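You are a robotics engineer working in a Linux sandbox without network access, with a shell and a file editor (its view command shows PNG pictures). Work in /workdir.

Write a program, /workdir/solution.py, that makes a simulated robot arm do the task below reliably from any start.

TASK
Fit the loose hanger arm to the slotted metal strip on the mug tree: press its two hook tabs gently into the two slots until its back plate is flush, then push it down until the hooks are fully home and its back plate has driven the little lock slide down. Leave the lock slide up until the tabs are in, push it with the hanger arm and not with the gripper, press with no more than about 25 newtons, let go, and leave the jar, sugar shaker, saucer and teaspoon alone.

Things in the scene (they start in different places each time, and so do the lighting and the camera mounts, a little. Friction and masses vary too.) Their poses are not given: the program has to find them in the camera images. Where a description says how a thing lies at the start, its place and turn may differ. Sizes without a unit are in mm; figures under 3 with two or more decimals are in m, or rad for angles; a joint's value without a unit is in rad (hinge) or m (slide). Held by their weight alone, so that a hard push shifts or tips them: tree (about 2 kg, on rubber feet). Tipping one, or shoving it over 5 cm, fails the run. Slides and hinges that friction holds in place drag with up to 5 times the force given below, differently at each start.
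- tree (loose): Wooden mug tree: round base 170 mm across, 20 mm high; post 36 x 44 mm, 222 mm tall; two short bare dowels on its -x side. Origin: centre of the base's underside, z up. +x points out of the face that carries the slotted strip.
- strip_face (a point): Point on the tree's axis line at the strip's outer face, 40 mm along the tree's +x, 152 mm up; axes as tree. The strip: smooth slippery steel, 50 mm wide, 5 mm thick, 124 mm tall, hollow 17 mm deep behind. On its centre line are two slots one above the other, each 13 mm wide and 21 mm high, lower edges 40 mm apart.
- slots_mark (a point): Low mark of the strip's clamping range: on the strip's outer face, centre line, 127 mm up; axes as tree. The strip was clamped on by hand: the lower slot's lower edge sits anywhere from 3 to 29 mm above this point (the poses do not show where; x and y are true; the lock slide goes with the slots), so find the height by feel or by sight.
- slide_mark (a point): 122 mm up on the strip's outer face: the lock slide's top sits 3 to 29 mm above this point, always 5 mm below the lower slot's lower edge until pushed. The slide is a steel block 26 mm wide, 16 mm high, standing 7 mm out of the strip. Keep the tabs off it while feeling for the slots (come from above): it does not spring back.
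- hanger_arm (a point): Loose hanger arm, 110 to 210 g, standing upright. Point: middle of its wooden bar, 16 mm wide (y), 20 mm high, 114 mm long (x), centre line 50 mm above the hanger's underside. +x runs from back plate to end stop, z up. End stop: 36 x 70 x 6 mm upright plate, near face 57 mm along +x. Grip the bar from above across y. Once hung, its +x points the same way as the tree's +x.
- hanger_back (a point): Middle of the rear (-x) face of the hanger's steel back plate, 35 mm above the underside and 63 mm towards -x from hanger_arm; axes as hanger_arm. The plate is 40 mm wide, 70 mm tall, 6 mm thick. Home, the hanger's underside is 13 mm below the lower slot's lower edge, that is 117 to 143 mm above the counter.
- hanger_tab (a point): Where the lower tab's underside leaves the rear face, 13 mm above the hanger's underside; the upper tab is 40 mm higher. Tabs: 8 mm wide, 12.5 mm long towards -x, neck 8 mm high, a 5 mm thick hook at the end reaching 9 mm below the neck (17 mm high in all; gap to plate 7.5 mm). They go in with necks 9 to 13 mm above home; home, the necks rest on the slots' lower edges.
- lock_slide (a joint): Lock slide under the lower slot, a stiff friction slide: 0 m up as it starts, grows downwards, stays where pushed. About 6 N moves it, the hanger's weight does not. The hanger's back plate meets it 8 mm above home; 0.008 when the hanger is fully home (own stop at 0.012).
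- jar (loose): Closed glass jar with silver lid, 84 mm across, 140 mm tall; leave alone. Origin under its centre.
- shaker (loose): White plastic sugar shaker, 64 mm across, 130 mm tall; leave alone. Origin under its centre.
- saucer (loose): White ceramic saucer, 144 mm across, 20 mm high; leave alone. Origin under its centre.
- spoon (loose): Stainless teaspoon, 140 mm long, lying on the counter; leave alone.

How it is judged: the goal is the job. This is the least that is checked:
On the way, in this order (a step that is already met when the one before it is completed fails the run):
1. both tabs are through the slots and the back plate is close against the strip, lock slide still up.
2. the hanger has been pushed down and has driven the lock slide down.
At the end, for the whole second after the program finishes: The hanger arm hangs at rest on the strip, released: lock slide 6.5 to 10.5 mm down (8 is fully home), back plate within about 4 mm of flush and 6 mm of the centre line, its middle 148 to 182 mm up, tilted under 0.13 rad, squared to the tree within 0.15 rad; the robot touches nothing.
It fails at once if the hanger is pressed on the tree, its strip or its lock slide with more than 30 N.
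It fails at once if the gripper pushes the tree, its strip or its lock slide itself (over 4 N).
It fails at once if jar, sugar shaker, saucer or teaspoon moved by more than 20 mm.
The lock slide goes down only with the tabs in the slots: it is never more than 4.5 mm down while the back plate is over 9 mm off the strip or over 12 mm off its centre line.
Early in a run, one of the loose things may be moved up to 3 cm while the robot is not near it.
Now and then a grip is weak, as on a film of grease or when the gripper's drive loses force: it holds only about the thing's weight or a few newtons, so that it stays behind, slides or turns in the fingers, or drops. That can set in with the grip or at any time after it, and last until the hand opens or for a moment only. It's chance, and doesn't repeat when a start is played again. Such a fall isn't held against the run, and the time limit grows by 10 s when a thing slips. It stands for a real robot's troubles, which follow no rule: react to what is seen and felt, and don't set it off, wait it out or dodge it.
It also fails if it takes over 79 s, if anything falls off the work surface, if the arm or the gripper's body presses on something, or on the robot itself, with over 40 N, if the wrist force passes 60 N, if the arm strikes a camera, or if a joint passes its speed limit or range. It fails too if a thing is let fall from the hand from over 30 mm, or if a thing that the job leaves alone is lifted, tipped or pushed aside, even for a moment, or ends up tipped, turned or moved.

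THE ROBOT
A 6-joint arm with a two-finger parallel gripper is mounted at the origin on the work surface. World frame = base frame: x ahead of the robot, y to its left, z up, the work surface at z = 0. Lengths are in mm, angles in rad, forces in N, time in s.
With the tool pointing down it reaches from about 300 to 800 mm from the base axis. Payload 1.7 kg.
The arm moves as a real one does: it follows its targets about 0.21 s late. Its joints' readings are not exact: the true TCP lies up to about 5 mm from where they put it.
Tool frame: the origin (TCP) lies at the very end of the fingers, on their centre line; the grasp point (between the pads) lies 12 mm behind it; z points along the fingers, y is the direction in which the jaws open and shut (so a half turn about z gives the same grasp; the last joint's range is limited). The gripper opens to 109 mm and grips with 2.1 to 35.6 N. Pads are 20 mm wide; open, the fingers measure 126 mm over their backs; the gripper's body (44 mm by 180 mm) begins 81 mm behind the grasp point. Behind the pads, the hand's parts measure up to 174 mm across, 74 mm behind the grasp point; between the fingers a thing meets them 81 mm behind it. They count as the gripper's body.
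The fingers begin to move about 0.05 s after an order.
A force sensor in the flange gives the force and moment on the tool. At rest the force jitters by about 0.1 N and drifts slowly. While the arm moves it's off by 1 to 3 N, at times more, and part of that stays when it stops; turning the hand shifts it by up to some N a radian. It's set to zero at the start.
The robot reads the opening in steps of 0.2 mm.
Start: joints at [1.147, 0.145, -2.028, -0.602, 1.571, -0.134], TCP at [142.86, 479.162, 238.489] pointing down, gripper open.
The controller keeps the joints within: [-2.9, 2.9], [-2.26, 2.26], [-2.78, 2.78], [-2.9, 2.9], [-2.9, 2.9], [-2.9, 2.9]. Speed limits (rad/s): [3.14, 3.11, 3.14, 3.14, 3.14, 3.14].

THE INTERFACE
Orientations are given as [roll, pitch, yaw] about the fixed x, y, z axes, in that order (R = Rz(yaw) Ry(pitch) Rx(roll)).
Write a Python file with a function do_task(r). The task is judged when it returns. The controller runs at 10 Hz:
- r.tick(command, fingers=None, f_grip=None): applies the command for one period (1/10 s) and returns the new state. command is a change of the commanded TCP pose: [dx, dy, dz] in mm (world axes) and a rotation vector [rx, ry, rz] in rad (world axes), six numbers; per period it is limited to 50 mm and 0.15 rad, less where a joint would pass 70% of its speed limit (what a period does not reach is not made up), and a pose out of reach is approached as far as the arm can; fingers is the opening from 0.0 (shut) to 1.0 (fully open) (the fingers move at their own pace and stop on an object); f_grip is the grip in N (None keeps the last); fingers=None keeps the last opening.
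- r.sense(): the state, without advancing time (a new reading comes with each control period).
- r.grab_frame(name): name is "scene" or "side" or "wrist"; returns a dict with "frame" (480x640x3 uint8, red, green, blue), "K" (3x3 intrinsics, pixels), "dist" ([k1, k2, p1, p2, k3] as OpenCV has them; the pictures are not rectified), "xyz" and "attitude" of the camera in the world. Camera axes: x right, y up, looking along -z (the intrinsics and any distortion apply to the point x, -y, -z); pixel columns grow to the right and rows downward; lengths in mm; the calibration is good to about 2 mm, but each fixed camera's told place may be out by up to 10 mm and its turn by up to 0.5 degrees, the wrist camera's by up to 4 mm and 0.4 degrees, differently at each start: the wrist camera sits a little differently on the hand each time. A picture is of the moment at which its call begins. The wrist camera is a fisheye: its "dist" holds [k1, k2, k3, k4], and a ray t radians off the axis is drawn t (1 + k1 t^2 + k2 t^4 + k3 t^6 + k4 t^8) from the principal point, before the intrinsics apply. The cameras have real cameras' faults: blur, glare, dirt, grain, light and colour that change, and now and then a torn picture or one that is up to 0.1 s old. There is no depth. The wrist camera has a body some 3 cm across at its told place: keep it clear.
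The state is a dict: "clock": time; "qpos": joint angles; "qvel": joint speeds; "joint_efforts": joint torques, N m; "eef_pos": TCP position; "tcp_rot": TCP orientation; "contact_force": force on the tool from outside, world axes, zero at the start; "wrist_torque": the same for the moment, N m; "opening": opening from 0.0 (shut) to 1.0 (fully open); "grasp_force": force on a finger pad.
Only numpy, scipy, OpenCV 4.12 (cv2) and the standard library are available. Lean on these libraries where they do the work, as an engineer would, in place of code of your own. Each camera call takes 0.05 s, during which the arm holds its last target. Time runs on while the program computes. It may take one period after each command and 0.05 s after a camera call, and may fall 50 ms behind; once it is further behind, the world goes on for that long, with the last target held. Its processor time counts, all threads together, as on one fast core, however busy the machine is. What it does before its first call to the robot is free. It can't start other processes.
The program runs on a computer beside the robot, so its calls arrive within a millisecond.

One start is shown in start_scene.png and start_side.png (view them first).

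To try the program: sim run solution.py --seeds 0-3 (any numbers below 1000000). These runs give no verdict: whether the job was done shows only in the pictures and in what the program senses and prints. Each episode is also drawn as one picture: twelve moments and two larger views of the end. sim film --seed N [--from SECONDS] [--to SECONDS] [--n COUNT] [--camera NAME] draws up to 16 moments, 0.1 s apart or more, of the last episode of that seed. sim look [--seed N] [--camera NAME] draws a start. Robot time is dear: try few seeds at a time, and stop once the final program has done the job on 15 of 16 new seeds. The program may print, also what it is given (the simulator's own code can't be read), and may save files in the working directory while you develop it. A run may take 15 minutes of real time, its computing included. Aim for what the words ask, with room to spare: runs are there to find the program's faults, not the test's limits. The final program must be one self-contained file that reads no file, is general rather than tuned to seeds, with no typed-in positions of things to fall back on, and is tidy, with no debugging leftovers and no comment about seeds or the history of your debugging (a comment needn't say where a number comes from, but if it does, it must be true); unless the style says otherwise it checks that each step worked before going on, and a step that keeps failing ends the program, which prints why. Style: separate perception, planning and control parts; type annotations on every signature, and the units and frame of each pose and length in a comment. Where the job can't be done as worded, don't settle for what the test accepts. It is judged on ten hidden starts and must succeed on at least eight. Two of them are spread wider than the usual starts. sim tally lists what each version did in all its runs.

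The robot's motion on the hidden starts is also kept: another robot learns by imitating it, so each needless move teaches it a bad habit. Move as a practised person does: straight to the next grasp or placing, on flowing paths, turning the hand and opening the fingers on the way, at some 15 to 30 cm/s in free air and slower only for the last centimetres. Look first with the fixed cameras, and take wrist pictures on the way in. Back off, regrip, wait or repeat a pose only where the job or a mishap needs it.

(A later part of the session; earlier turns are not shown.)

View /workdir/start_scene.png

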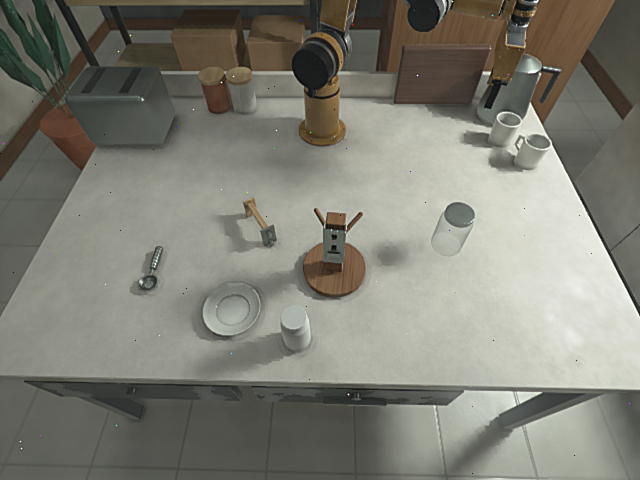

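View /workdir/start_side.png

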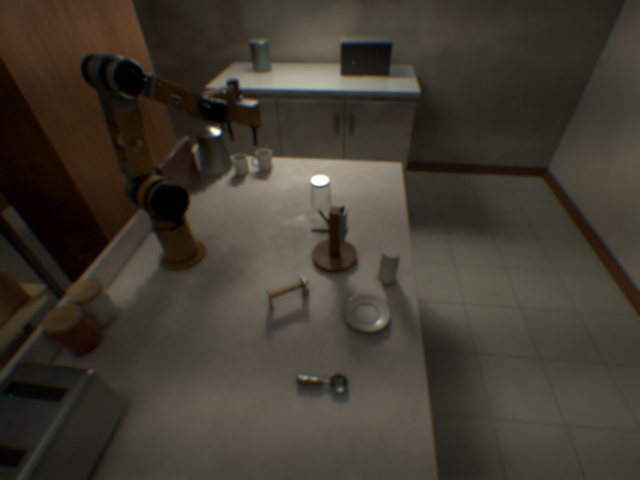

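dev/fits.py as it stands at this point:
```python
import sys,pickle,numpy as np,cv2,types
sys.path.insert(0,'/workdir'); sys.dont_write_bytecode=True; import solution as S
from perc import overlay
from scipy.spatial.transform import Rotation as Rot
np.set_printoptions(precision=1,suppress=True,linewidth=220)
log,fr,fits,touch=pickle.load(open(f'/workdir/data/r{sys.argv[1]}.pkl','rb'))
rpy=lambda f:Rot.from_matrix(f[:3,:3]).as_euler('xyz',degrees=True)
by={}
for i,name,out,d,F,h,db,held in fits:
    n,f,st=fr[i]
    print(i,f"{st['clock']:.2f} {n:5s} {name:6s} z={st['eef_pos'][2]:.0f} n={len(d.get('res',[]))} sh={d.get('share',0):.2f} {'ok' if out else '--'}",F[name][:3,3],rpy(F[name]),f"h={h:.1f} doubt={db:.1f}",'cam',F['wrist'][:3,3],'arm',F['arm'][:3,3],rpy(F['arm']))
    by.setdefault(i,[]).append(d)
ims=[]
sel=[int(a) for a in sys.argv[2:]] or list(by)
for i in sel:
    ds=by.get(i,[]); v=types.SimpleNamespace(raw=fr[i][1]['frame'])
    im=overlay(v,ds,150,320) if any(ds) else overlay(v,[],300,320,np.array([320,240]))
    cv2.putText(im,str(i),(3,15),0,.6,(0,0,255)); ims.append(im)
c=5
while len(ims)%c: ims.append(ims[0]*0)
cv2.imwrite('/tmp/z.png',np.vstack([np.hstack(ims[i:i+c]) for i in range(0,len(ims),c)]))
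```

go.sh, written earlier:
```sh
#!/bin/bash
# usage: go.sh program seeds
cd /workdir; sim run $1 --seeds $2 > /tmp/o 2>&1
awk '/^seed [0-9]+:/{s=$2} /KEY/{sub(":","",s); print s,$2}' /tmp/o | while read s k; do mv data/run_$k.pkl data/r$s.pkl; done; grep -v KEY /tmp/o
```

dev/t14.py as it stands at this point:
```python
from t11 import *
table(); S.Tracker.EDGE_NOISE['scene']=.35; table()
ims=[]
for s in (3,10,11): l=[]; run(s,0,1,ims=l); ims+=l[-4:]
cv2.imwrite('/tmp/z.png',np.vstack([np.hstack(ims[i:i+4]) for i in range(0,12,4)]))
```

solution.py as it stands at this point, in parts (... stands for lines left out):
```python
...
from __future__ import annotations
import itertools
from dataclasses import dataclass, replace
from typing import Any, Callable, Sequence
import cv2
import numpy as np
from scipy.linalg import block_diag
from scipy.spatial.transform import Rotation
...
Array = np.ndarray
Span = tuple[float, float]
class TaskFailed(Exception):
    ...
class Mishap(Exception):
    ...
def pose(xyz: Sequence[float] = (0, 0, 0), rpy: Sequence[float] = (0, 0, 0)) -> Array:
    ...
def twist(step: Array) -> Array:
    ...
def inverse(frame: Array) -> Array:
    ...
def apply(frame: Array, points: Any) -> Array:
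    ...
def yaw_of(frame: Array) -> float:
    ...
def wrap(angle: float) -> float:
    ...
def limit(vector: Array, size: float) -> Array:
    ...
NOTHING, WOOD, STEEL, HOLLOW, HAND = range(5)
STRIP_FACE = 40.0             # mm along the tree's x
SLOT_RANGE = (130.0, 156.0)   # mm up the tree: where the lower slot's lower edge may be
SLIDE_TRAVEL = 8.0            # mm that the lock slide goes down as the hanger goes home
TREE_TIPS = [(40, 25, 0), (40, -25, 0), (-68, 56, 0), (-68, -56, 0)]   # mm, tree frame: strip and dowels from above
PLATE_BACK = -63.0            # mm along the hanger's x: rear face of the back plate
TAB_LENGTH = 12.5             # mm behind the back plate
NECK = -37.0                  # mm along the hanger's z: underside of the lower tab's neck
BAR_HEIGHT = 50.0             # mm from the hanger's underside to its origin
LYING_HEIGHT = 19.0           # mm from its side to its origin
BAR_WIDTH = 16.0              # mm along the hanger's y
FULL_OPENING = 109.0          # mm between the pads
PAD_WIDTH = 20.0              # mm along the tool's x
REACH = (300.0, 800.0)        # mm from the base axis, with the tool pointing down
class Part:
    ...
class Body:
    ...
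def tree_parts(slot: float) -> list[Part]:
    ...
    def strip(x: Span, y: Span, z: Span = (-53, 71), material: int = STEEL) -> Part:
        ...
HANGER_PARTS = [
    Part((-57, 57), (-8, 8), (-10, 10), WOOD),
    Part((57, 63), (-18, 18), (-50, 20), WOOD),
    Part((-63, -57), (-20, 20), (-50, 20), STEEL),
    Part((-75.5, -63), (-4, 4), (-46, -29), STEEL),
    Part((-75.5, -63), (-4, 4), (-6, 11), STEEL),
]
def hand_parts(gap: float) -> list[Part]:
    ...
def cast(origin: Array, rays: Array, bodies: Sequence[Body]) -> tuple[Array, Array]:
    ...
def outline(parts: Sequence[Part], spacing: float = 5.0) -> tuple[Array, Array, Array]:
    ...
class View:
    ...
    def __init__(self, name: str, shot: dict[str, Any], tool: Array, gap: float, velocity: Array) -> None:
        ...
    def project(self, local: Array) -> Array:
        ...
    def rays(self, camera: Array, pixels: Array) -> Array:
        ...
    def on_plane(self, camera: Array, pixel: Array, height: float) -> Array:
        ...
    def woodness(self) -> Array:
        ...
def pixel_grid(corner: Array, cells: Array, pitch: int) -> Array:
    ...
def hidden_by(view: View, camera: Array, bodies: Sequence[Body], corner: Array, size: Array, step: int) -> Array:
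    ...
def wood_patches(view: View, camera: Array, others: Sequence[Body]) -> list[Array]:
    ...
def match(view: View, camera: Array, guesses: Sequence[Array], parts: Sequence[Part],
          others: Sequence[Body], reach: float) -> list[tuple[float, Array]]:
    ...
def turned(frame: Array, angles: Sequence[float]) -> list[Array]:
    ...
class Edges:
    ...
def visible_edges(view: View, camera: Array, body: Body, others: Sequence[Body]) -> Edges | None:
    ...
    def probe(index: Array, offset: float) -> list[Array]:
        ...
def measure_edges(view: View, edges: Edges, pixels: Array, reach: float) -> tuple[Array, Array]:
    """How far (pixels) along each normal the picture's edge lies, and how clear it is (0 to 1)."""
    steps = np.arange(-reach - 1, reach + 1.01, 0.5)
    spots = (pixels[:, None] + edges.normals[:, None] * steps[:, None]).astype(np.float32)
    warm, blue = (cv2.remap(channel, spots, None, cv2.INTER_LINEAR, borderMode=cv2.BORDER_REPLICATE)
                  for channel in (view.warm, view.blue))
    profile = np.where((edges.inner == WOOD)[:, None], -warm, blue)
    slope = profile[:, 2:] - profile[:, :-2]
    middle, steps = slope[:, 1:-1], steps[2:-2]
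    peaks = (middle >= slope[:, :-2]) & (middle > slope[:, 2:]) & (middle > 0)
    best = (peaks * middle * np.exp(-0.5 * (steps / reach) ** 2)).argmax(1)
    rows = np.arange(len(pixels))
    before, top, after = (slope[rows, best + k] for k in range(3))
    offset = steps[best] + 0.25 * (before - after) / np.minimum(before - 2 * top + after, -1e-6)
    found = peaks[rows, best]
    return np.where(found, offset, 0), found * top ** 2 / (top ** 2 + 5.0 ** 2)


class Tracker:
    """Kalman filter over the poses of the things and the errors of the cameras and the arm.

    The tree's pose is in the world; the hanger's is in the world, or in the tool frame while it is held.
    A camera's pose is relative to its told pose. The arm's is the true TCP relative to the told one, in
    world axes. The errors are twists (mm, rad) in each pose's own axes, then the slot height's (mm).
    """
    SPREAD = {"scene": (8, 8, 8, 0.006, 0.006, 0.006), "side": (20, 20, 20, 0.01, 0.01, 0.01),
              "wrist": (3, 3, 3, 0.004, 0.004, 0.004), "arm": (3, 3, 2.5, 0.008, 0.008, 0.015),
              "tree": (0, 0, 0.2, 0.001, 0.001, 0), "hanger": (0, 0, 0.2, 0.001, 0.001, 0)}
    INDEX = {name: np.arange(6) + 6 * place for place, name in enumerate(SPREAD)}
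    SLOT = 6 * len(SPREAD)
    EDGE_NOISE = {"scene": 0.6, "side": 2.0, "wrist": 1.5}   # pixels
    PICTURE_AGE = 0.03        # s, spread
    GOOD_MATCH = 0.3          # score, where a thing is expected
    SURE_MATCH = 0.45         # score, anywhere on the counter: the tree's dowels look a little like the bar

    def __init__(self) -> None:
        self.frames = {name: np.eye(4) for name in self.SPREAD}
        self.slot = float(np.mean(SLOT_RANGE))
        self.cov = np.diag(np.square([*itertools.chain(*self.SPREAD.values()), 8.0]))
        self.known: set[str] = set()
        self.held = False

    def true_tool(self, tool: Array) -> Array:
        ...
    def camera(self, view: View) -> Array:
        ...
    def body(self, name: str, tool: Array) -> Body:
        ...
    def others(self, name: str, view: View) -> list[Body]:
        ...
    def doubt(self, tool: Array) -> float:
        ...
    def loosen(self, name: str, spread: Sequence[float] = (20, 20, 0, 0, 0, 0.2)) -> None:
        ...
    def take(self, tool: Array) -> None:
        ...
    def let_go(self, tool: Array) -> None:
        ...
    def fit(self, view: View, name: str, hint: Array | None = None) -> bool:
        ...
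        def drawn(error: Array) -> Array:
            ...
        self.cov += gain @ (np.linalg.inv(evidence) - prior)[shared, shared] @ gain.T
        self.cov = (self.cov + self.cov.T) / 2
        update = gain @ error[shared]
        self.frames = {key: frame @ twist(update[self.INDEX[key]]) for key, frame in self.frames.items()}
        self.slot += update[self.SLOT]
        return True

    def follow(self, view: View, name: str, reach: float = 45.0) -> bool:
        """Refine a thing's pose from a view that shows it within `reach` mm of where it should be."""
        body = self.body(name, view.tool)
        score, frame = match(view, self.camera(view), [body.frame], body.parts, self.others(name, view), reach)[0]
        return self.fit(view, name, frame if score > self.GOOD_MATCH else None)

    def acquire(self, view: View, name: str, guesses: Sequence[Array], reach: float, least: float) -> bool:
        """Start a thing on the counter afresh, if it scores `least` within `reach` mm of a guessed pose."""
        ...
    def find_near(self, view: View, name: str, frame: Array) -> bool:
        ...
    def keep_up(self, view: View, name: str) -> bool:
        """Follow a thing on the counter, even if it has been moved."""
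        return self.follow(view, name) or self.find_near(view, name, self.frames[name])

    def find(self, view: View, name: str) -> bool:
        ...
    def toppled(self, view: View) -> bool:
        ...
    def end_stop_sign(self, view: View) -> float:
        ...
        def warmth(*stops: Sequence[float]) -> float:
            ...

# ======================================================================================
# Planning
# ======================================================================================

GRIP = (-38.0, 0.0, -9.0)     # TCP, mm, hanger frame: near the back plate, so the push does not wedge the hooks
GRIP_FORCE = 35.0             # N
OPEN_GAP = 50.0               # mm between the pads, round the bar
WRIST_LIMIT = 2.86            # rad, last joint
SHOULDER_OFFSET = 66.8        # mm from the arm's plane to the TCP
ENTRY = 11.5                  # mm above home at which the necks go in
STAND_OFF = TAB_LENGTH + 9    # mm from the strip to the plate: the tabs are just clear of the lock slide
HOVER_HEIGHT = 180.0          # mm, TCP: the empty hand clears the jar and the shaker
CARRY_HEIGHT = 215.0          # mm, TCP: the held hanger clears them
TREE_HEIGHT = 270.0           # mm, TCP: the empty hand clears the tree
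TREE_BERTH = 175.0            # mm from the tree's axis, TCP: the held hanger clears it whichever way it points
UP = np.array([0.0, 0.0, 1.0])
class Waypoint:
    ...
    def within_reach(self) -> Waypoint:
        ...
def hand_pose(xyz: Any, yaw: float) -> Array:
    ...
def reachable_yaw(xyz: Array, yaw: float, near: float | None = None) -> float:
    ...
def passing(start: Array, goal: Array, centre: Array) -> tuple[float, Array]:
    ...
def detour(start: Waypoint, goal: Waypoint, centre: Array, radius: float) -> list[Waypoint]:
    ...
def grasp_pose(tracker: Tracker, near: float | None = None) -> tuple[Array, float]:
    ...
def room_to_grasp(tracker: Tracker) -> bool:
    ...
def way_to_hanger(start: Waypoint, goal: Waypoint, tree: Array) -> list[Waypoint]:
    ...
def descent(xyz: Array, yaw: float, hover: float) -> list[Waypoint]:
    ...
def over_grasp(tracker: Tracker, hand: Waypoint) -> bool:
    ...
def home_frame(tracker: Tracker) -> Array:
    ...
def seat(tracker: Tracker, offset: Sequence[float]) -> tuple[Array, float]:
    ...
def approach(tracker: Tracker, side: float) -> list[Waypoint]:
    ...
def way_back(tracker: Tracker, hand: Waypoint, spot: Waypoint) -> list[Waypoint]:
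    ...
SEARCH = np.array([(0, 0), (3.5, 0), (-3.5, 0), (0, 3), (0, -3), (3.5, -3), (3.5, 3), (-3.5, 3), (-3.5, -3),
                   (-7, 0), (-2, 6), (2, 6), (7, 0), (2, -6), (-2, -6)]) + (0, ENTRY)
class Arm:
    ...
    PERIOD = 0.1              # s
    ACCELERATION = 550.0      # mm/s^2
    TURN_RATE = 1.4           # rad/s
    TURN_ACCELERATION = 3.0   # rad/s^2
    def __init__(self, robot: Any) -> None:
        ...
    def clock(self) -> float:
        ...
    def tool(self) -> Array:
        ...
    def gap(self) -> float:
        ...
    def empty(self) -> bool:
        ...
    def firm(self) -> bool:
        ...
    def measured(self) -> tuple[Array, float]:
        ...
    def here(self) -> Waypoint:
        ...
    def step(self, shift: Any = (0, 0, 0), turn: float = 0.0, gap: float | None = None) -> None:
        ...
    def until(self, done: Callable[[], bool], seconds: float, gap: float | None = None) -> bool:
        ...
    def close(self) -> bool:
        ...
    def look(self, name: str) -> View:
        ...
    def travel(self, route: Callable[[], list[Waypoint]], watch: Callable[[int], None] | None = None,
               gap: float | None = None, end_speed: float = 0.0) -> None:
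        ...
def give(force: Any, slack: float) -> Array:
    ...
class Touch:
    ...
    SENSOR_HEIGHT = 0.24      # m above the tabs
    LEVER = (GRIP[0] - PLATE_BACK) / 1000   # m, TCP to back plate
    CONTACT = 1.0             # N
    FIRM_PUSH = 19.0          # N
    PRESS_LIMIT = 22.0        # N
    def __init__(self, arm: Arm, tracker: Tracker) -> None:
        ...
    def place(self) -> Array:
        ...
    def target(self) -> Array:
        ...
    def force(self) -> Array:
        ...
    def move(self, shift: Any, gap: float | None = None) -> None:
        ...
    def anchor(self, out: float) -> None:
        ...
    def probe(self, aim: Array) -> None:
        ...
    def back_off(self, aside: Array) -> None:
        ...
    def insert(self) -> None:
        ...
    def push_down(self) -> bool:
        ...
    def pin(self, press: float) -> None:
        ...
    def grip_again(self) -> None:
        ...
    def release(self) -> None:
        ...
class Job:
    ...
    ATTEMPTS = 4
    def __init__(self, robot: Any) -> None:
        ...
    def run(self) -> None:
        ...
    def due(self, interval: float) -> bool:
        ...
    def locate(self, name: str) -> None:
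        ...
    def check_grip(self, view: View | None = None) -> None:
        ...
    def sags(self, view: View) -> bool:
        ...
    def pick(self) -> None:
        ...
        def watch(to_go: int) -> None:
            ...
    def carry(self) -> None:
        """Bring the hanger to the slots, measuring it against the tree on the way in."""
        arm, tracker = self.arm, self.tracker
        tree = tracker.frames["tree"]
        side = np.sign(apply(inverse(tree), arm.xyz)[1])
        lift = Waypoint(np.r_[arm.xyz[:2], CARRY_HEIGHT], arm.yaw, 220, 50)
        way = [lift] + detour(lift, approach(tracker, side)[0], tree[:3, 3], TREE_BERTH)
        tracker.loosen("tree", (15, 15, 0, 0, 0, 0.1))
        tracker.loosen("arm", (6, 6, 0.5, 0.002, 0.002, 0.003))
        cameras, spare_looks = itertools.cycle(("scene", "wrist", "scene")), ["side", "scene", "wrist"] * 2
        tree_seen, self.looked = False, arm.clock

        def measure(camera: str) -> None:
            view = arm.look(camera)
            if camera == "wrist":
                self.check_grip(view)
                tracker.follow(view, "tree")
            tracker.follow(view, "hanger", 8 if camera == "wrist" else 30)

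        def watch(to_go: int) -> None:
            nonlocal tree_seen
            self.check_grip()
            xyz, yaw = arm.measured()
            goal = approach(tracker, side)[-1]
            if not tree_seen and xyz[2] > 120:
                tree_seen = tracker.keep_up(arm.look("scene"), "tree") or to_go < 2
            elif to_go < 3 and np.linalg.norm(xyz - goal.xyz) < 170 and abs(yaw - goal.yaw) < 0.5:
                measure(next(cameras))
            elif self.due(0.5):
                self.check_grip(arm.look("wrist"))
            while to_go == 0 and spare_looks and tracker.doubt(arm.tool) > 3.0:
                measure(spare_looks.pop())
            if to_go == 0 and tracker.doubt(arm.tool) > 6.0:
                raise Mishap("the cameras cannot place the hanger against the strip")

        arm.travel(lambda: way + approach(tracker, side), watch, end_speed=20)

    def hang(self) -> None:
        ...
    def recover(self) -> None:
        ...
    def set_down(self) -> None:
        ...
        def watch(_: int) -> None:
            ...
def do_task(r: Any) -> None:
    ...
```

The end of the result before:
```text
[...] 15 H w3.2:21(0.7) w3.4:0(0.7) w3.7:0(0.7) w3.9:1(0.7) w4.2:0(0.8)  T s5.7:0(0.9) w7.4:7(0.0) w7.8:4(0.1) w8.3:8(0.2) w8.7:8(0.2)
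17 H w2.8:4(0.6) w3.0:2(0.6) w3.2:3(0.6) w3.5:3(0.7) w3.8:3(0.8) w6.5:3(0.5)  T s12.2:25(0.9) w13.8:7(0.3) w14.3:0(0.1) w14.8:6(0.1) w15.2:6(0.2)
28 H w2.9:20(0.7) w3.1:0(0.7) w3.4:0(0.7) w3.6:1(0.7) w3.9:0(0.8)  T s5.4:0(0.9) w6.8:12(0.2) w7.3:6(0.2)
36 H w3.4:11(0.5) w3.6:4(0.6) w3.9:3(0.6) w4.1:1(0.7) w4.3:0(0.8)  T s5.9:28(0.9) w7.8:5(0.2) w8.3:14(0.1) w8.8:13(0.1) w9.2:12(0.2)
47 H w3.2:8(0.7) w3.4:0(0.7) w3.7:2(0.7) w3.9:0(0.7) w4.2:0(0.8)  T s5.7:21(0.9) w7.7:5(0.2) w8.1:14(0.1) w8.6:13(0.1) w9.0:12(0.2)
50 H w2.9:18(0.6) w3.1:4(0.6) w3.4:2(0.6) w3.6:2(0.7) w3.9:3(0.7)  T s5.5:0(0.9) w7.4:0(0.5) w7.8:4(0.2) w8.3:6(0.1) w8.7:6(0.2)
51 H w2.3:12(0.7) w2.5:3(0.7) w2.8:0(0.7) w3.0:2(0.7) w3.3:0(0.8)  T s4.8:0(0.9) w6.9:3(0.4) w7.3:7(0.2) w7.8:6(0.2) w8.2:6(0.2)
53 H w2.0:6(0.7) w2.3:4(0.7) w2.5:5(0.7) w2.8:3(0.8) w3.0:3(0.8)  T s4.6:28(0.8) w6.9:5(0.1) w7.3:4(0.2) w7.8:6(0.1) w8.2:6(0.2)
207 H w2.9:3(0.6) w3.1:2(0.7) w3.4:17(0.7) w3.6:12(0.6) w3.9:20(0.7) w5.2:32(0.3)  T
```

```bash
cd /workdir; python3 - <<'E'
s=open('solution.py').read()
def rep(a,b):
    global s
    assert s.count(a)==1,(s.count(a),a)
    s=s.replace(a,b)
rep('''        return self.fit(view, name, frame if score > self.GOOD_MATCH else None)
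''','''        if score < self.GOOD_MATCH:
            return self.fit(view, name)
        if np.linalg.norm((frame - body.frame)[:3, 3]) > self.JUMP and not (name == "hanger" and self.held):
            self.loosen(name)
        return self.fit(view, name, frame)
''')
rep('''    def __init__(self) -> None:
        self.frames = {''','''    JUMP = 8.0                # mm: a thing matched further than this from its place has been moved

    def __init__(self) -> None:
        self.frames = {''')
s=s.replace("like the bar\n\n    JUMP","like the bar\n    JUMP")
rep('''        """Follow a thing on the counter, even if it has been moved."""
''','''        """Follow a thing on the counter, even if it has been moved."""
        self.loosen(name, (3, 3, 0, 0, 0, 0.02))
''')
rep("OPEN_GAP = 50.0               # mm between the pads, round the bar","OPEN_GAP = 70.0               # mm between the pads: they pass well outside the back plate")
rep('''        tree_seen, self.looked = False, arm.clock
''','''        tree_seen, closing_in, self.looked = False, False, arm.clock
''')
rep('''            nonlocal tree_seen
''','''            nonlocal tree_seen, closing_in
''')
rep('''            elif to_go < 3 and np.linalg.norm(xyz - goal.xyz) < 170 and abs(yaw - goal.yaw) < 0.5:
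                measure(next(cameras))
''','''            elif closing_in:
                measure(next(cameras))
            elif to_go < 3 and np.linalg.norm(xyz - goal.xyz) < 200 and abs(yaw - goal.yaw) < 0.6:
                closing_in = True
                tracker.follow(arm.look("scene"), "tree")
''')
open('solution.py','w').write(s)
E
sed -n '/^class Tracker/,/def true_tool/p' solution.py; dev/go.sh dev/wrap.py 207; cd dev; python3 fits.py 207 | cut -c1-125
```

```text
class Tracker:
    """Kalman filter over the poses of the things and the errors of the cameras and the arm.

    The tree's pose is in the world; the hanger's is in the world, or in the tool frame while it is held.
    A camera's pose is relative to its told pose. The arm's is the true TCP relative to the told one, in
    world axes. The errors are twists (mm, rad) in each pose's own axes, then the slot height's (mm).
    """
    SPREAD = {"scene": (8, 8, 8, 0.006, 0.006, 0.006), "side": (20, 20, 20, 0.01, 0.01, 0.01),
              "wrist": (3, 3, 3, 0.004, 0.004, 0.004), "arm": (3, 3, 2.5, 0.008, 0.008, 0.015),
              "tree": (0, 0, 0.2, 0.001, 0.001, 0), "hanger": (0, 0, 0.2, 0.001, 0.001, 0)}
    INDEX = {name: np.arange(6) + 6 * place for place, name in enumerate(SPREAD)}
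    SLOT = 6 * len(SPREAD)
    EDGE_NOISE = {"scene": 0.6, "side": 2.0, "wrist": 1.5}   # pixels
    PICTURE_AGE = 0.03        # s, spread
    GOOD_MATCH = 0.3          # score, where a thing is expected
    SURE_MATCH = 0.45         # score, anywhere on the counter: the tree's dowels look a little like the bar
    JUMP = 8.0                # mm: a thing matched further than this from its place has been moved

    def __init__(self) -> None:
        self.frames = {name: np.eye(4) for name in self.SPREAD}
        self.slot = float(np.mean(SLOT_RANGE))
        self.cov = np.diag(np.square([*itertools.chain(*self.SPREAD.values()), 8.0]))
        self.known: set[str] = set()
        self.held = False

    def true_tool(self, tool: Array) -> Array:
seed 207: ran (20.86 s, 0.06 s of it while the program computed)
  peaks (forces smoothed over 0.04 s; joint_speed as a share of its limit): {'wrist_N': 14.81, 'joint_speed': 0.44}
  printed:
    insert 9.5-15.9s flush [ 0.   0.  11.5] max |F| on the way [5.  0.2 1.5]
    push ends 18.5s at [ 2.1  0.6 -1.3] F [-0.2 -1.5 17.1] slide met at z 7.7 drag 12.3
    18.5 s: hand went 9.0 mm down under load, stopped at 17 N
    The hanger arm is home.
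    end stop 0.77 0.71 0.71 0.78 0.72 0.76 0.77 0.65 0.68 0.70 0.67
    tree shift [4.1 4.9] fits 35 of 35 doubt 2.8
seed 207 drawn, picture: /workdir/pics/film_113_207.png
1 run
0 0.00 scene tree   z=238 n=168 sh=0.88 ok [575.5 240.2   0. ] [-0.   0.   2.3] h=155.3 doubt=13.2 cam [0. 0. 0.] arm [0. 0. 
1 0.11 scene hanger z=238 n=88 sh=1.00 ok [470.7 -97.8  50. ] [ 0. -0. 73.] h=155.3 doubt=5.8 cam [0. 0. 0.] arm [0. 0. 0.] [
2 2.86 wrist hanger z=184 n=66 sh=0.82 ok [474.2 -96.   50. ] [ 0.  -0.  73.3] h=155.3 doubt=14.8 cam [-0.1  0.1 -0.2] arm [-
3 3.11 wrist hanger z=166 n=87 sh=0.98 ok [474.7 -96.4  50. ] [ 0.  -0.  73.3] h=155.3 doubt=14.1 cam [-0.1  0.1 -0.4] arm [-
4 3.36 wrist hanger z=130 n=85 sh=0.95 ok [488.5 -90.   50. ] [ 0.  -0.  73.8] h=155.3 doubt=13.8 cam [-0.1  0.2 -0.6] arm [-
5 3.61 wrist hanger z=94 n=59 sh=0.92 ok [488.8 -89.5  50. ] [ 0.  -0.  73.7] h=155.3 doubt=13.8 cam [-0.1  0.2 -0.6] arm [-0
6 3.86 wrist hanger z=73 n=60 sh=0.88 ok [489.2 -88.9  50. ] [ 0.  -0.  73.7] h=155.3 doubt=13.8 cam [-0.1  0.2 -0.7] arm [-0
7 4.71 wrist hanger z=42 n=46 sh=0.87 ok [38.5 -0.  -7.5] [-180.   -0.    0.] h=155.3 doubt=11.3 cam [ 1.6  0.3 -0.7] arm [-0
9 5.51 scene tree   z=134 n=166 sh=0.92 ok [576.  240.2   0. ] [-0.   0.   2.3] h=155.4 doubt=14.0 cam [ 1.6  0.2 -0.7] arm [
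13 7.11 scene tree   z=242 n=152 sh=0.91 ok [575.7 240.2   0. ] [-0.   0.   2.4] h=155.5 doubt=14.0 cam [ 1.6  0.2 -0.7] arm 
14 7.26 scene hanger z=241 n=62 sh=0.97 ok [38.1 -0.  -7.5] [180.  -0.   0.] h=155.5 doubt=6.3 cam [ 1.6  0.6 -0.6] arm [-1.9
15 7.41 wrist tree   z=240 n=72 sh=0.58 ok [581.2 243.7   0. ] [-0.   0.   6.7] h=155.5 doubt=7.6 cam [ 1.6  0.6 -0.7] arm [-
15 7.41 wrist hanger z=240 n=46 sh=0.93 ok [38.3 -0.  -7.3] [180.  -0.   0.] h=155.5 doubt=7.4 cam [ 1.6  0.7 -0.9] arm [-2.1
16 7.56 scene hanger z=240 n=67 sh=0.94 ok [38.3 -0.  -7.3] [180.   0.   0.] h=155.5 doubt=7.3 cam [ 1.6  0.6 -0.9] arm [-2.1
17 7.71 scene hanger z=242 n=66 sh=1.00 ok [38.4 -0.  -7.4] [180.   0.   0.] h=155.5 doubt=7.3 cam [ 1.6  0.6 -0.9] arm [-2.2
18 7.86 wrist tree   z=238 n=22 sh=0.73 ok [581.3 243.5  -0. ] [-0.   0.   6.7] h=155.5 doubt=5.0 cam [ 1.6  0.6 -0.9] arm [-
18 7.86 wrist hanger z=238 n=45 sh=0.89 ok [38.4 -0.  -7.3] [180.   0.   0.] h=155.5 doubt=5.0 cam [ 1.6  0.6 -1. ] arm [-2.2
19 8.01 scene hanger z=229 n=61 sh=1.00 ok [38.6 -0.  -7.3] [180.  -0.   0.] h=155.5 doubt=5.0 cam [ 1.6  0.4 -1. ] arm [-2.5
20 8.16 scene hanger z=220 n=68 sh=1.00 ok [38.6 -0.  -7.3] [180.  -0.   0.] h=155.5 doubt=4.9 cam [ 1.6  0.4 -1. ] arm [-2.4
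21 8.21 wrist tree   z=217 n=30 sh=0.77 ok [581.  243.8   0. ] [-0.   0.   6.7] h=155.5 doubt=4.0 cam [ 1.6  0.4 -1.1] arm [-
21 8.21 wrist hanger z=217 n=39 sh=0.92 ok [38.5 -0.  -7.2] [180.  -0.   0.] h=155.5 doubt=4.0 cam [ 1.6  0.4 -1.1] arm [-2.3
22 8.26 scene hanger z=213 n=70 sh=1.00 ok [38.6 -0.  -7.2] [180.  -0.   0.] h=155.5 doubt=4.0 cam [ 1.6  0.4 -1.1] arm [-2.3
23 8.31 side  hanger z=210 n=72 sh=0.81 ok [38.5 -0.  -7.2] [180.  -0.   0.] h=155.5 doubt=4.0 cam [ 1.6  0.4 -1.1] arm [-2.4
24 8.36 wrist tree   z=209 n=28 sh=0.75 ok [580.6 244.2  -0. ] [-0.   0.   6.6] h=155.5 doubt=3.6 cam [ 1.6  0.4 -1.1] arm [-
24 8.36 wrist hanger z=209 n=39 sh=0.92 ok [38.5 -0.  -7.2] [180.   -0.    0.1] h=155.5 doubt=3.6 cam [ 1.6  0.4 -1.2] arm [-
25 8.41 scene hanger z=210 n=71 sh=0.99 ok [38.5 -0.  -7.2] [180.   -0.    0.1] h=155.5 doubt=3.6 cam [ 1.6  0.4 -1.2] arm [-
26 8.46 side  hanger z=210 n=73 sh=0.71 ok [38.5 -0.  -7.2] [180.   -0.    0.1] h=155.5 doubt=3.6 cam [ 1.6  0.4 -1.2] arm [-
27 8.61 wrist tree   z=212 n=30 sh=0.77 ok [580. 245.  -0.] [-0.   0.   6.4] h=155.5 doubt=3.2 cam [ 1.6  0.4 -1.2] arm [-2.5
27 8.61 wrist hanger z=212 n=39 sh=0.92 ok [38.5 -0.  -7.1] [180.   -0.    0.1] h=155.5 doubt=3.2 cam [ 1.6  0.4 -1.3] arm [-
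28 8.76 scene hanger z=210 n=70 sh=1.00 ok [38.6 -0.  -7.1] [180.   -0.1   0.1] h=155.5 doubt=3.1 cam [ 1.6  0.4 -1.3] arm [-
29 8.91 scene hanger z=207 n=68 sh=1.00 ok [38.5 -0.  -7.1] [180.   -0.1   0.1] h=155.5 doubt=3.1 cam [ 1.6  0.5 -1.2] arm [-
30 9.06 wrist tree   z=205 n=33 sh=0.67 ok [579.6 245.1  -0. ] [-0.  -0.   6.4] h=155.5 doubt=2.9 cam [ 1.6  0.5 -1.3] arm [-
30 9.06 wrist hanger z=205 n=37 sh=0.97 ok [38.5 -0.  -7.1] [180.   -0.1   0.1] h=155.5 doubt=2.8 cam [ 1.6  0.4 -1.2] arm [-
31 9.21 scene hanger z=202 n=60 sh=1.00 ok [38.5 -0.  -7.1] [180.   -0.1   0.1] h=155.5 doubt=2.8 cam [ 1.6  0.4 -1.2] arm [-
32 19.36 wrist hanger z=242 n=62 sh=0.56 ok [682.5 254.5 192.2] [-0.1  1.3  5.2] h=155.5 doubt=6.0 cam [ 1.6  0.3 -1.2] arm [
```

```bash
cd /workdir; python3 - <<'E'
s=open('solution.py').read()
def rep(a,b):
    global s
    assert s.count(a)==1,(s.count(a),a)
    s=s.replace(a,b)
rep('''    def follow(self, view: View, name: str, reach: float = 45.0) -> bool:
        """Refine a thing's pose from a view that shows it within `reach` mm of where it should be."""
''','''    def follow(self, view: View, name: str, reach: float = 45.0, jump: float = np.inf) -> bool:
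        """Refine a thing's pose from a view that shows it within `reach` mm of where it should be.

        If it shows more than `jump` mm away it has been moved, and what was known of its place is dropped.
        """
''')
rep('''> self.JUMP and not (name == "hanger" and self.held):''','''> jump:''')
rep('''    JUMP = 8.0                # mm: a thing matched further than this from its place has been moved
''','')
rep("return self.follow(view, name) or self.find_near","return self.follow(view, name, jump=8.0) or self.find_near")
rep('''                tracker.follow(arm.look("scene"), "tree")
''','''                tracker.keep_up(arm.look("scene"), "tree")
''')
open('solution.py','w').write(s)
E
dev/go.sh dev/wrap.py 207; cd dev; python3 fits.py 207 | cut -c1-125 | grep tree
```

```text
seed 207: ran (16.06 s, 0.06 s of it while the program computed)
  peaks (forces smoothed over 0.04 s; joint_speed as a share of its limit): {'wrist_N': 16.28, 'joint_speed': 0.44}
  printed:
    insert 9.2-11.1s flush [ 0.   0.  11.5] max |F| on the way [0.2 0.1 0.6]
    push ends 13.7s at [ 2.2  0.7 -0.9] F [ 0.5 -2.6 17.7] slide met at z 8.3 drag 12.1
    13.7 s: hand went 9.2 mm down under load, stopped at 18 N
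    The hanger arm is home.
    end stop 0.77 0.71 0.71 0.78 0.72 0.76 0.71 0.70 0.76
    tree shift [1.1 1.1] fits 26 of 27 doubt 1.5
seed 207 drawn, picture: /workdir/pics/film_114_207.png
1 run
0 0.00 scene tree   z=238 n=168 sh=0.88 ok [575.5 240.2   0. ] [-0.   0.   2.3] h=155.3 doubt=13.2 cam [0. 0. 0.] arm [0. 0. 
9 5.51 scene tree   z=134 n=166 sh=0.92 ok [576.  240.2   0. ] [-0.   0.   2.3] h=155.4 doubt=14.0 cam [ 1.6  0.2 -0.7] arm [
13 7.11 scene tree   z=242 n=152 sh=0.91 ok [575.6 240.3   0. ] [-0.   0.   2.5] h=155.5 doubt=14.0 cam [ 1.6  0.2 -0.7] arm 
15 7.41 wrist tree   z=240 n=72 sh=0.53 -- [576.9 240.5   0. ] [-0.   0.   2.6] h=155.5 doubt=6.3 cam [ 1.6  0.6 -0.6] arm [-
18 7.86 wrist tree   z=230 n=22 sh=0.77 ok [577.3 241.    0. ] [-0.   0.   2.6] h=155.5 doubt=2.0 cam [ 1.5  0.5 -0.9] arm [-
21 8.31 wrist tree   z=212 n=29 sh=0.66 ok [576.9 241.2   0. ] [-0.  -0.   2.6] h=155.5 doubt=1.7 cam [ 1.4  0.5 -1. ] arm [-
24 8.76 wrist tree   z=203 n=33 sh=0.67 ok [576.6 241.3   0. ] [-0.  -0.   2.5] h=155.6 doubt=1.5 cam [ 1.3  0.7 -1. ] arm [-
```

```bash
cd /workdir; awk 'length>120{print FNR": "length}' solution.py; md5sum solution.py; sim run solution.py --seeds 300-305 | grep -v drawn
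```

```text
2eb982bec084b4922f2f603738f03960  solution.py
seed 300: ran (14.7 s, 0.05 s of it while the program computed)
  peaks (forces smoothed over 0.04 s; joint_speed as a share of its limit): {'wrist_N': 16.53, 'joint_speed': 0.55}
  printed:
    12.4 s: hand went 8.6 mm down under load, stopped at 18 N
    The hanger arm is home.
seed 301: ran (14.35 s, 0.05 s of it while the program computed)
  peaks (forces smoothed over 0.04 s; joint_speed as a share of its limit): {'wrist_N': 18.22, 'joint_speed': 0.37}
  printed:
    12.1 s: hand went 8.1 mm down under load, stopped at 19 N
    The hanger arm is home.
seed 302: ran (14.2 s)
  peaks (forces smoothed over 0.04 s; joint_speed as a share of its limit): {'wrist_N': 16.61, 'joint_speed': 0.21}
  printed:
    11.9 s: hand went 7.9 mm down under load, stopped at 18 N
    The hanger arm is home.
seed 303: ran (14.65 s, 0.05 s of it while the program computed)
  peaks (forces smoothed over 0.04 s; joint_speed as a share of its limit): {'wrist_N': 16.46, 'joint_speed': 0.24}
  printed:
    12.4 s: hand went 8.9 mm down under load, stopped at 19 N
    The hanger arm is home.
seed 304: ran (15.9 s)
  peaks (forces smoothed over 0.04 s; joint_speed as a share of its limit): {'wrist_N': 16.36, 'joint_speed': 0.27}
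  printed:
    13.7 s: hand went 9.4 mm down under load, stopped at 19 N
    The hanger arm is home.
seed 305: ran (14.55 s)
  peaks (forces smoothed over 0.04 s; joint_speed as a share of its limit): {'wrist_N': 16.36, 'joint_speed': 0.35}
  printed:
    12.3 s: hand went 8.0 mm down under load, stopped at 18 N
    The hanger arm is home.
6 run
```

```bash
cd /workdir; sim run solution.py --seeds 306-310 | grep -v drawn
```

```text
seed 306: ran (14.2 s, 0.05 s of it while the program computed)
  peaks (forces smoothed over 0.04 s; joint_speed as a share of its limit): {'wrist_N': 13.43, 'joint_speed': 0.48}
  printed:
    11.9 s: hand went 8.1 mm down under load, stopped at 16 N
    The hanger arm is home.
seed 307: ran (16.6 s, 0.05 s of it while the program computed)
  peaks (forces smoothed over 0.04 s; joint_speed as a share of its limit): {'wrist_N': 14.77, 'joint_speed': 0.39}
  printed:
    14.3 s: hand went 8.7 mm down under load, stopped at 17 N
    The hanger arm is home.
seed 308: ran (15.5 s)
  peaks (forces smoothed over 0.04 s; joint_speed as a share of its limit): {'wrist_N': 16.14, 'joint_speed': 0.42}
  printed:
    13.2 s: hand went 8.6 mm down under load, stopped at 17 N
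    The hanger arm is home.
seed 309: ran (18.45 s)
  peaks (forces smoothed over 0.04 s; joint_speed as a share of its limit): {'wrist_N': 15.68, 'joint_speed': 0.45}
  printed:
    5.4 s: the grip has gone weak
    16.2 s: hand went 9.3 mm down under load, stopped at 17 N
    The hanger arm is home.
seed 310: ran (15.0 s, 0.05 s of it while the program computed)
  peaks (forces smoothed over 0.04 s; joint_speed as a share of its limit): {'wrist_N': 16.21, 'joint_speed': 0.35}
  printed:
    12.8 s: hand went 9.0 mm down under load, stopped at 18 N
    The hanger arm is home.
5 run
```

```bash
cd /workdir; sim run solution.py --seeds 311-315 | grep -v drawn; sim tally | tail -8; python3 - <<'E'
import cv2,glob,numpy as np
ims=[]
for s in range(300,316):
    f=sorted(glob.glob(f'pics/film_*_{s}.png'))[-1]; im=cv2.imread(f)
    a=im[675+130:675+310,240:360]; b=im[675+90:675+290,600+200:600+400]
    t=np.hstack([cv2.resize(a,(160,240)),cv2.resize(b,(240,240))]); cv2.putText(t,str(s),(3,16),0,.6,(0,0,255),2); ims.append(t)
cv2.imwrite('/tmp/z.png',np.vstack([np.hstack(ims[i:i+4]) for i in range(0,16,4)]))
E
```

View /tmp/z.png

```text
seed 311: ran (15.86 s, 0.06 s of it while the program computed)
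  peaks (forces smoothed over 0.04 s; joint_speed as a share of its limit): {'wrist_N': 16.11, 'joint_speed': 0.51}
  printed:
    13.6 s: hand went 8.9 mm down under load, stopped at 18 N
    The hanger arm is home.
seed 312: ran (14.8 s, 0.05 s of it while the program computed)
  peaks (forces smoothed over 0.04 s; joint_speed as a share of its limit): {'wrist_N': 15.79, 'joint_speed': 0.44}
  printed:
    12.6 s: hand went 8.2 mm down under load, stopped at 18 N
    The hanger arm is home.
seed 313: ran (14.7 s, 0.05 s of it while the program computed)
  peaks (forces smoothed over 0.04 s; joint_speed as a share of its limit): {'wrist_N': 16.81, 'joint_speed': 0.3}
  printed:
    12.4 s: hand went 9.1 mm down under load, stopped at 19 N
    The hanger arm is home.
seed 314: ran (33.1 s, 0.05 s of it while the program computed)
  peaks (forces smoothed over 0.04 s; joint_speed as a share of its limit): {'wrist_N': 16.25, 'joint_speed': 0.52}
  printed:
    7.0 s: the grip has gone weak
    16.2 s: the grip has gone weak
    30.9 s: hand went 8.1 mm down under load, stopped at 18 N
    The hanger arm is home.
seed 315: ran (17.26 s, 0.06 s of it while the program computed)
  peaks (forces smoothed over 0.04 s; joint_speed as a share of its limit): {'wrist_N': 13.04, 'joint_speed': 0.41}
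  printed:
    15.0 s: hand went 7.9 mm down under load, stopped at 14 N
    The hanger arm is home.
5 run
version 12, dev/first.py: 40 runs, on seeds 16-55; peak wrist force 0 N, highest fall 0 mm, largest shift of a thing to be left alone 0 mm
version 13, dev/wrap.py: 7 runs, on seeds 28,36,50,53,207; peak wrist force 32 N, highest fall 0 mm, largest shift of a thing to be left alone 0 mm
version 14, dev/h_drop.py: 3 runs, on seeds 17-18,25; peak wrist force 17 N, highest fall 173 mm, largest shift of a thing to be left alone 2 mm
version 15, dev/h_mid.py: 2 runs, on seeds 47; peak wrist force 17 N, highest fall 72 mm, largest shift of a thing to be left alone 0 mm
version 16, dev/h_in.py: 1 runs, on seeds 51; peak wrist force 18 N, highest fall 0 mm, largest shift of a thing to be left alone 0 mm
version 17, solution.py: 4 runs, on seeds 100-103; peak wrist force 17 N, highest fall 0 mm, largest shift of a thing to be left alone 0 mm
version 18, solution.py: 10 runs, on seeds 200-209; peak wrist force 32 N, highest fall 0 mm, largest shift of a thing to be left alone 0 mm
version 19, solution.py as it stands: 16 runs, on seeds 300-315; peak wrist force 18 N, highest fall 0 mm, largest shift of a thing to be left alone 0 mm
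```

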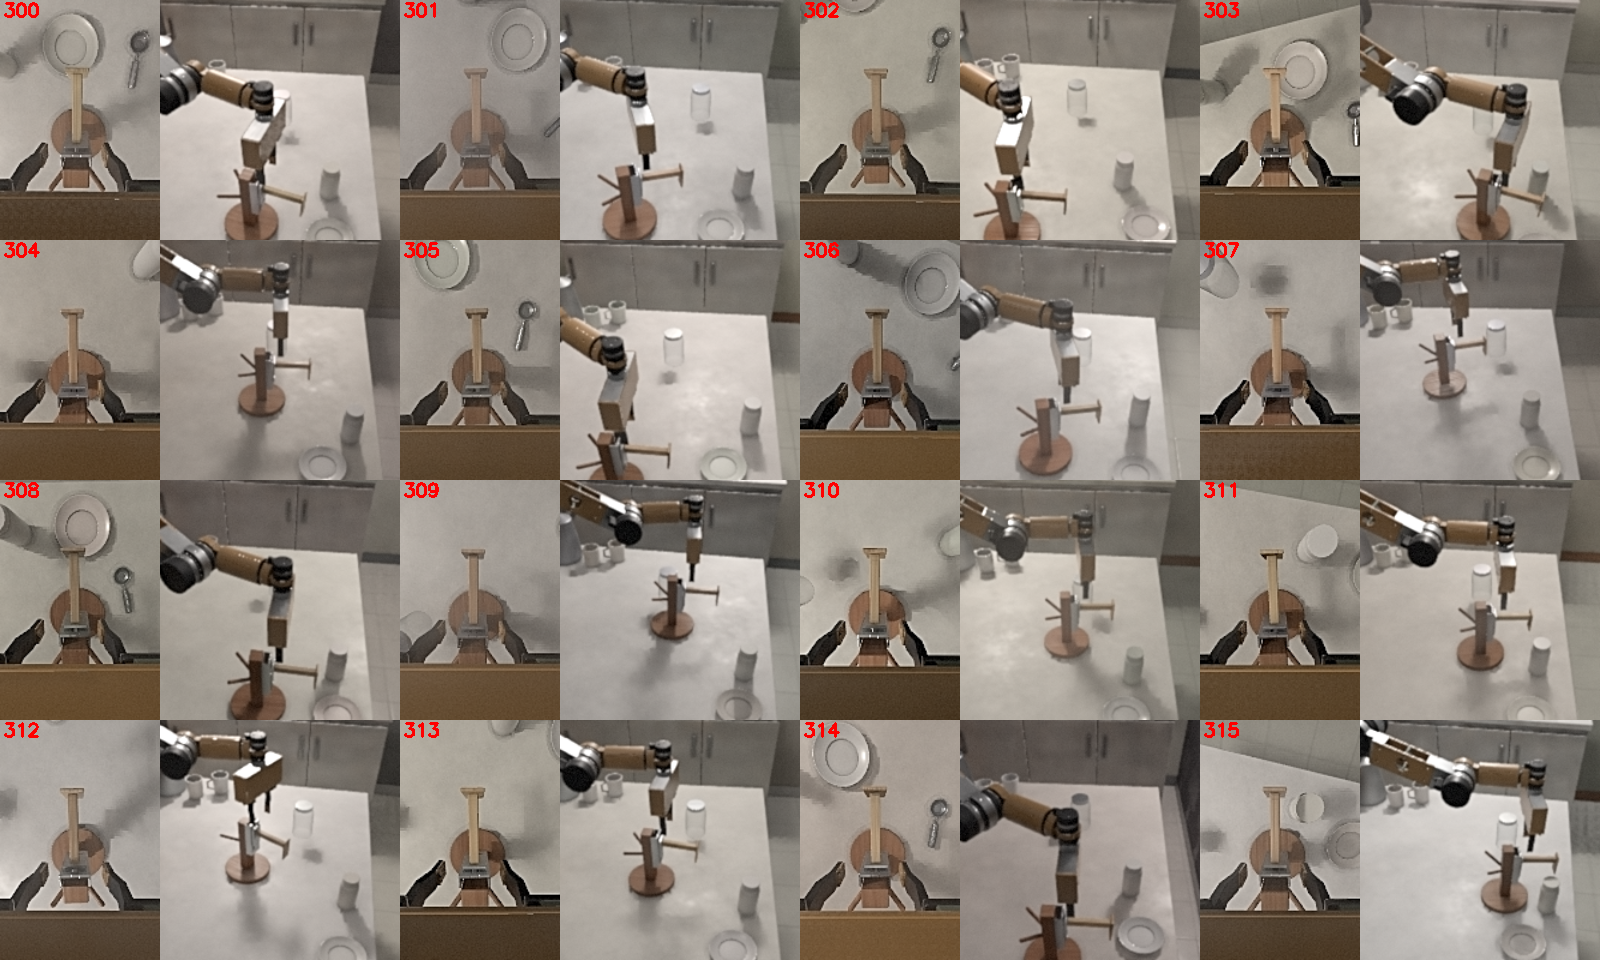

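```bash
cd /workdir; sim film --seed 314 --from 6 --to 30 --n 16 --camera side; md5sum solution.py; grep -n -i -E "seed|debug|open\(|pickle" solution.py
```

View /workdir/pics/part_5_314.png

```text
picture: /workdir/pics/part_5_314.png
2eb982bec084b4922f2f603738f03960  solution.py
```

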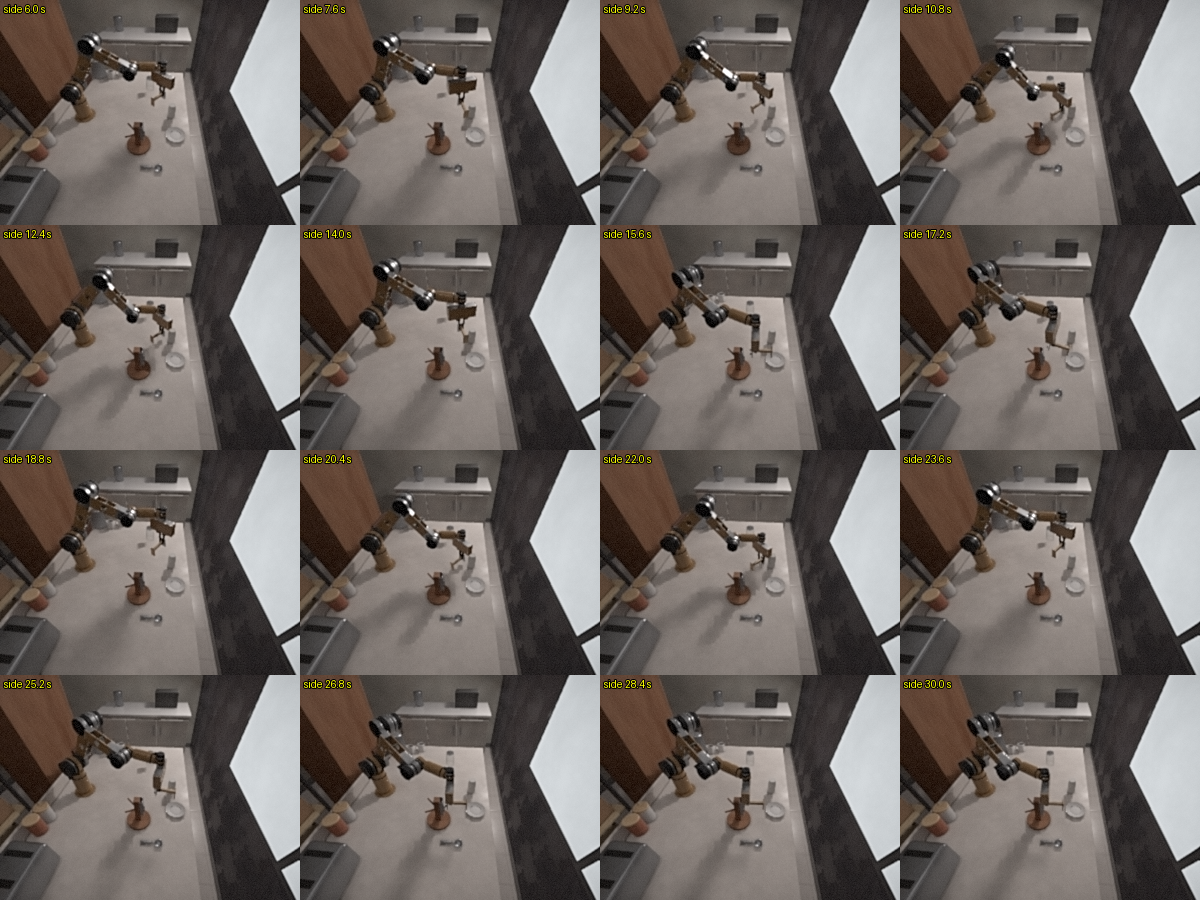

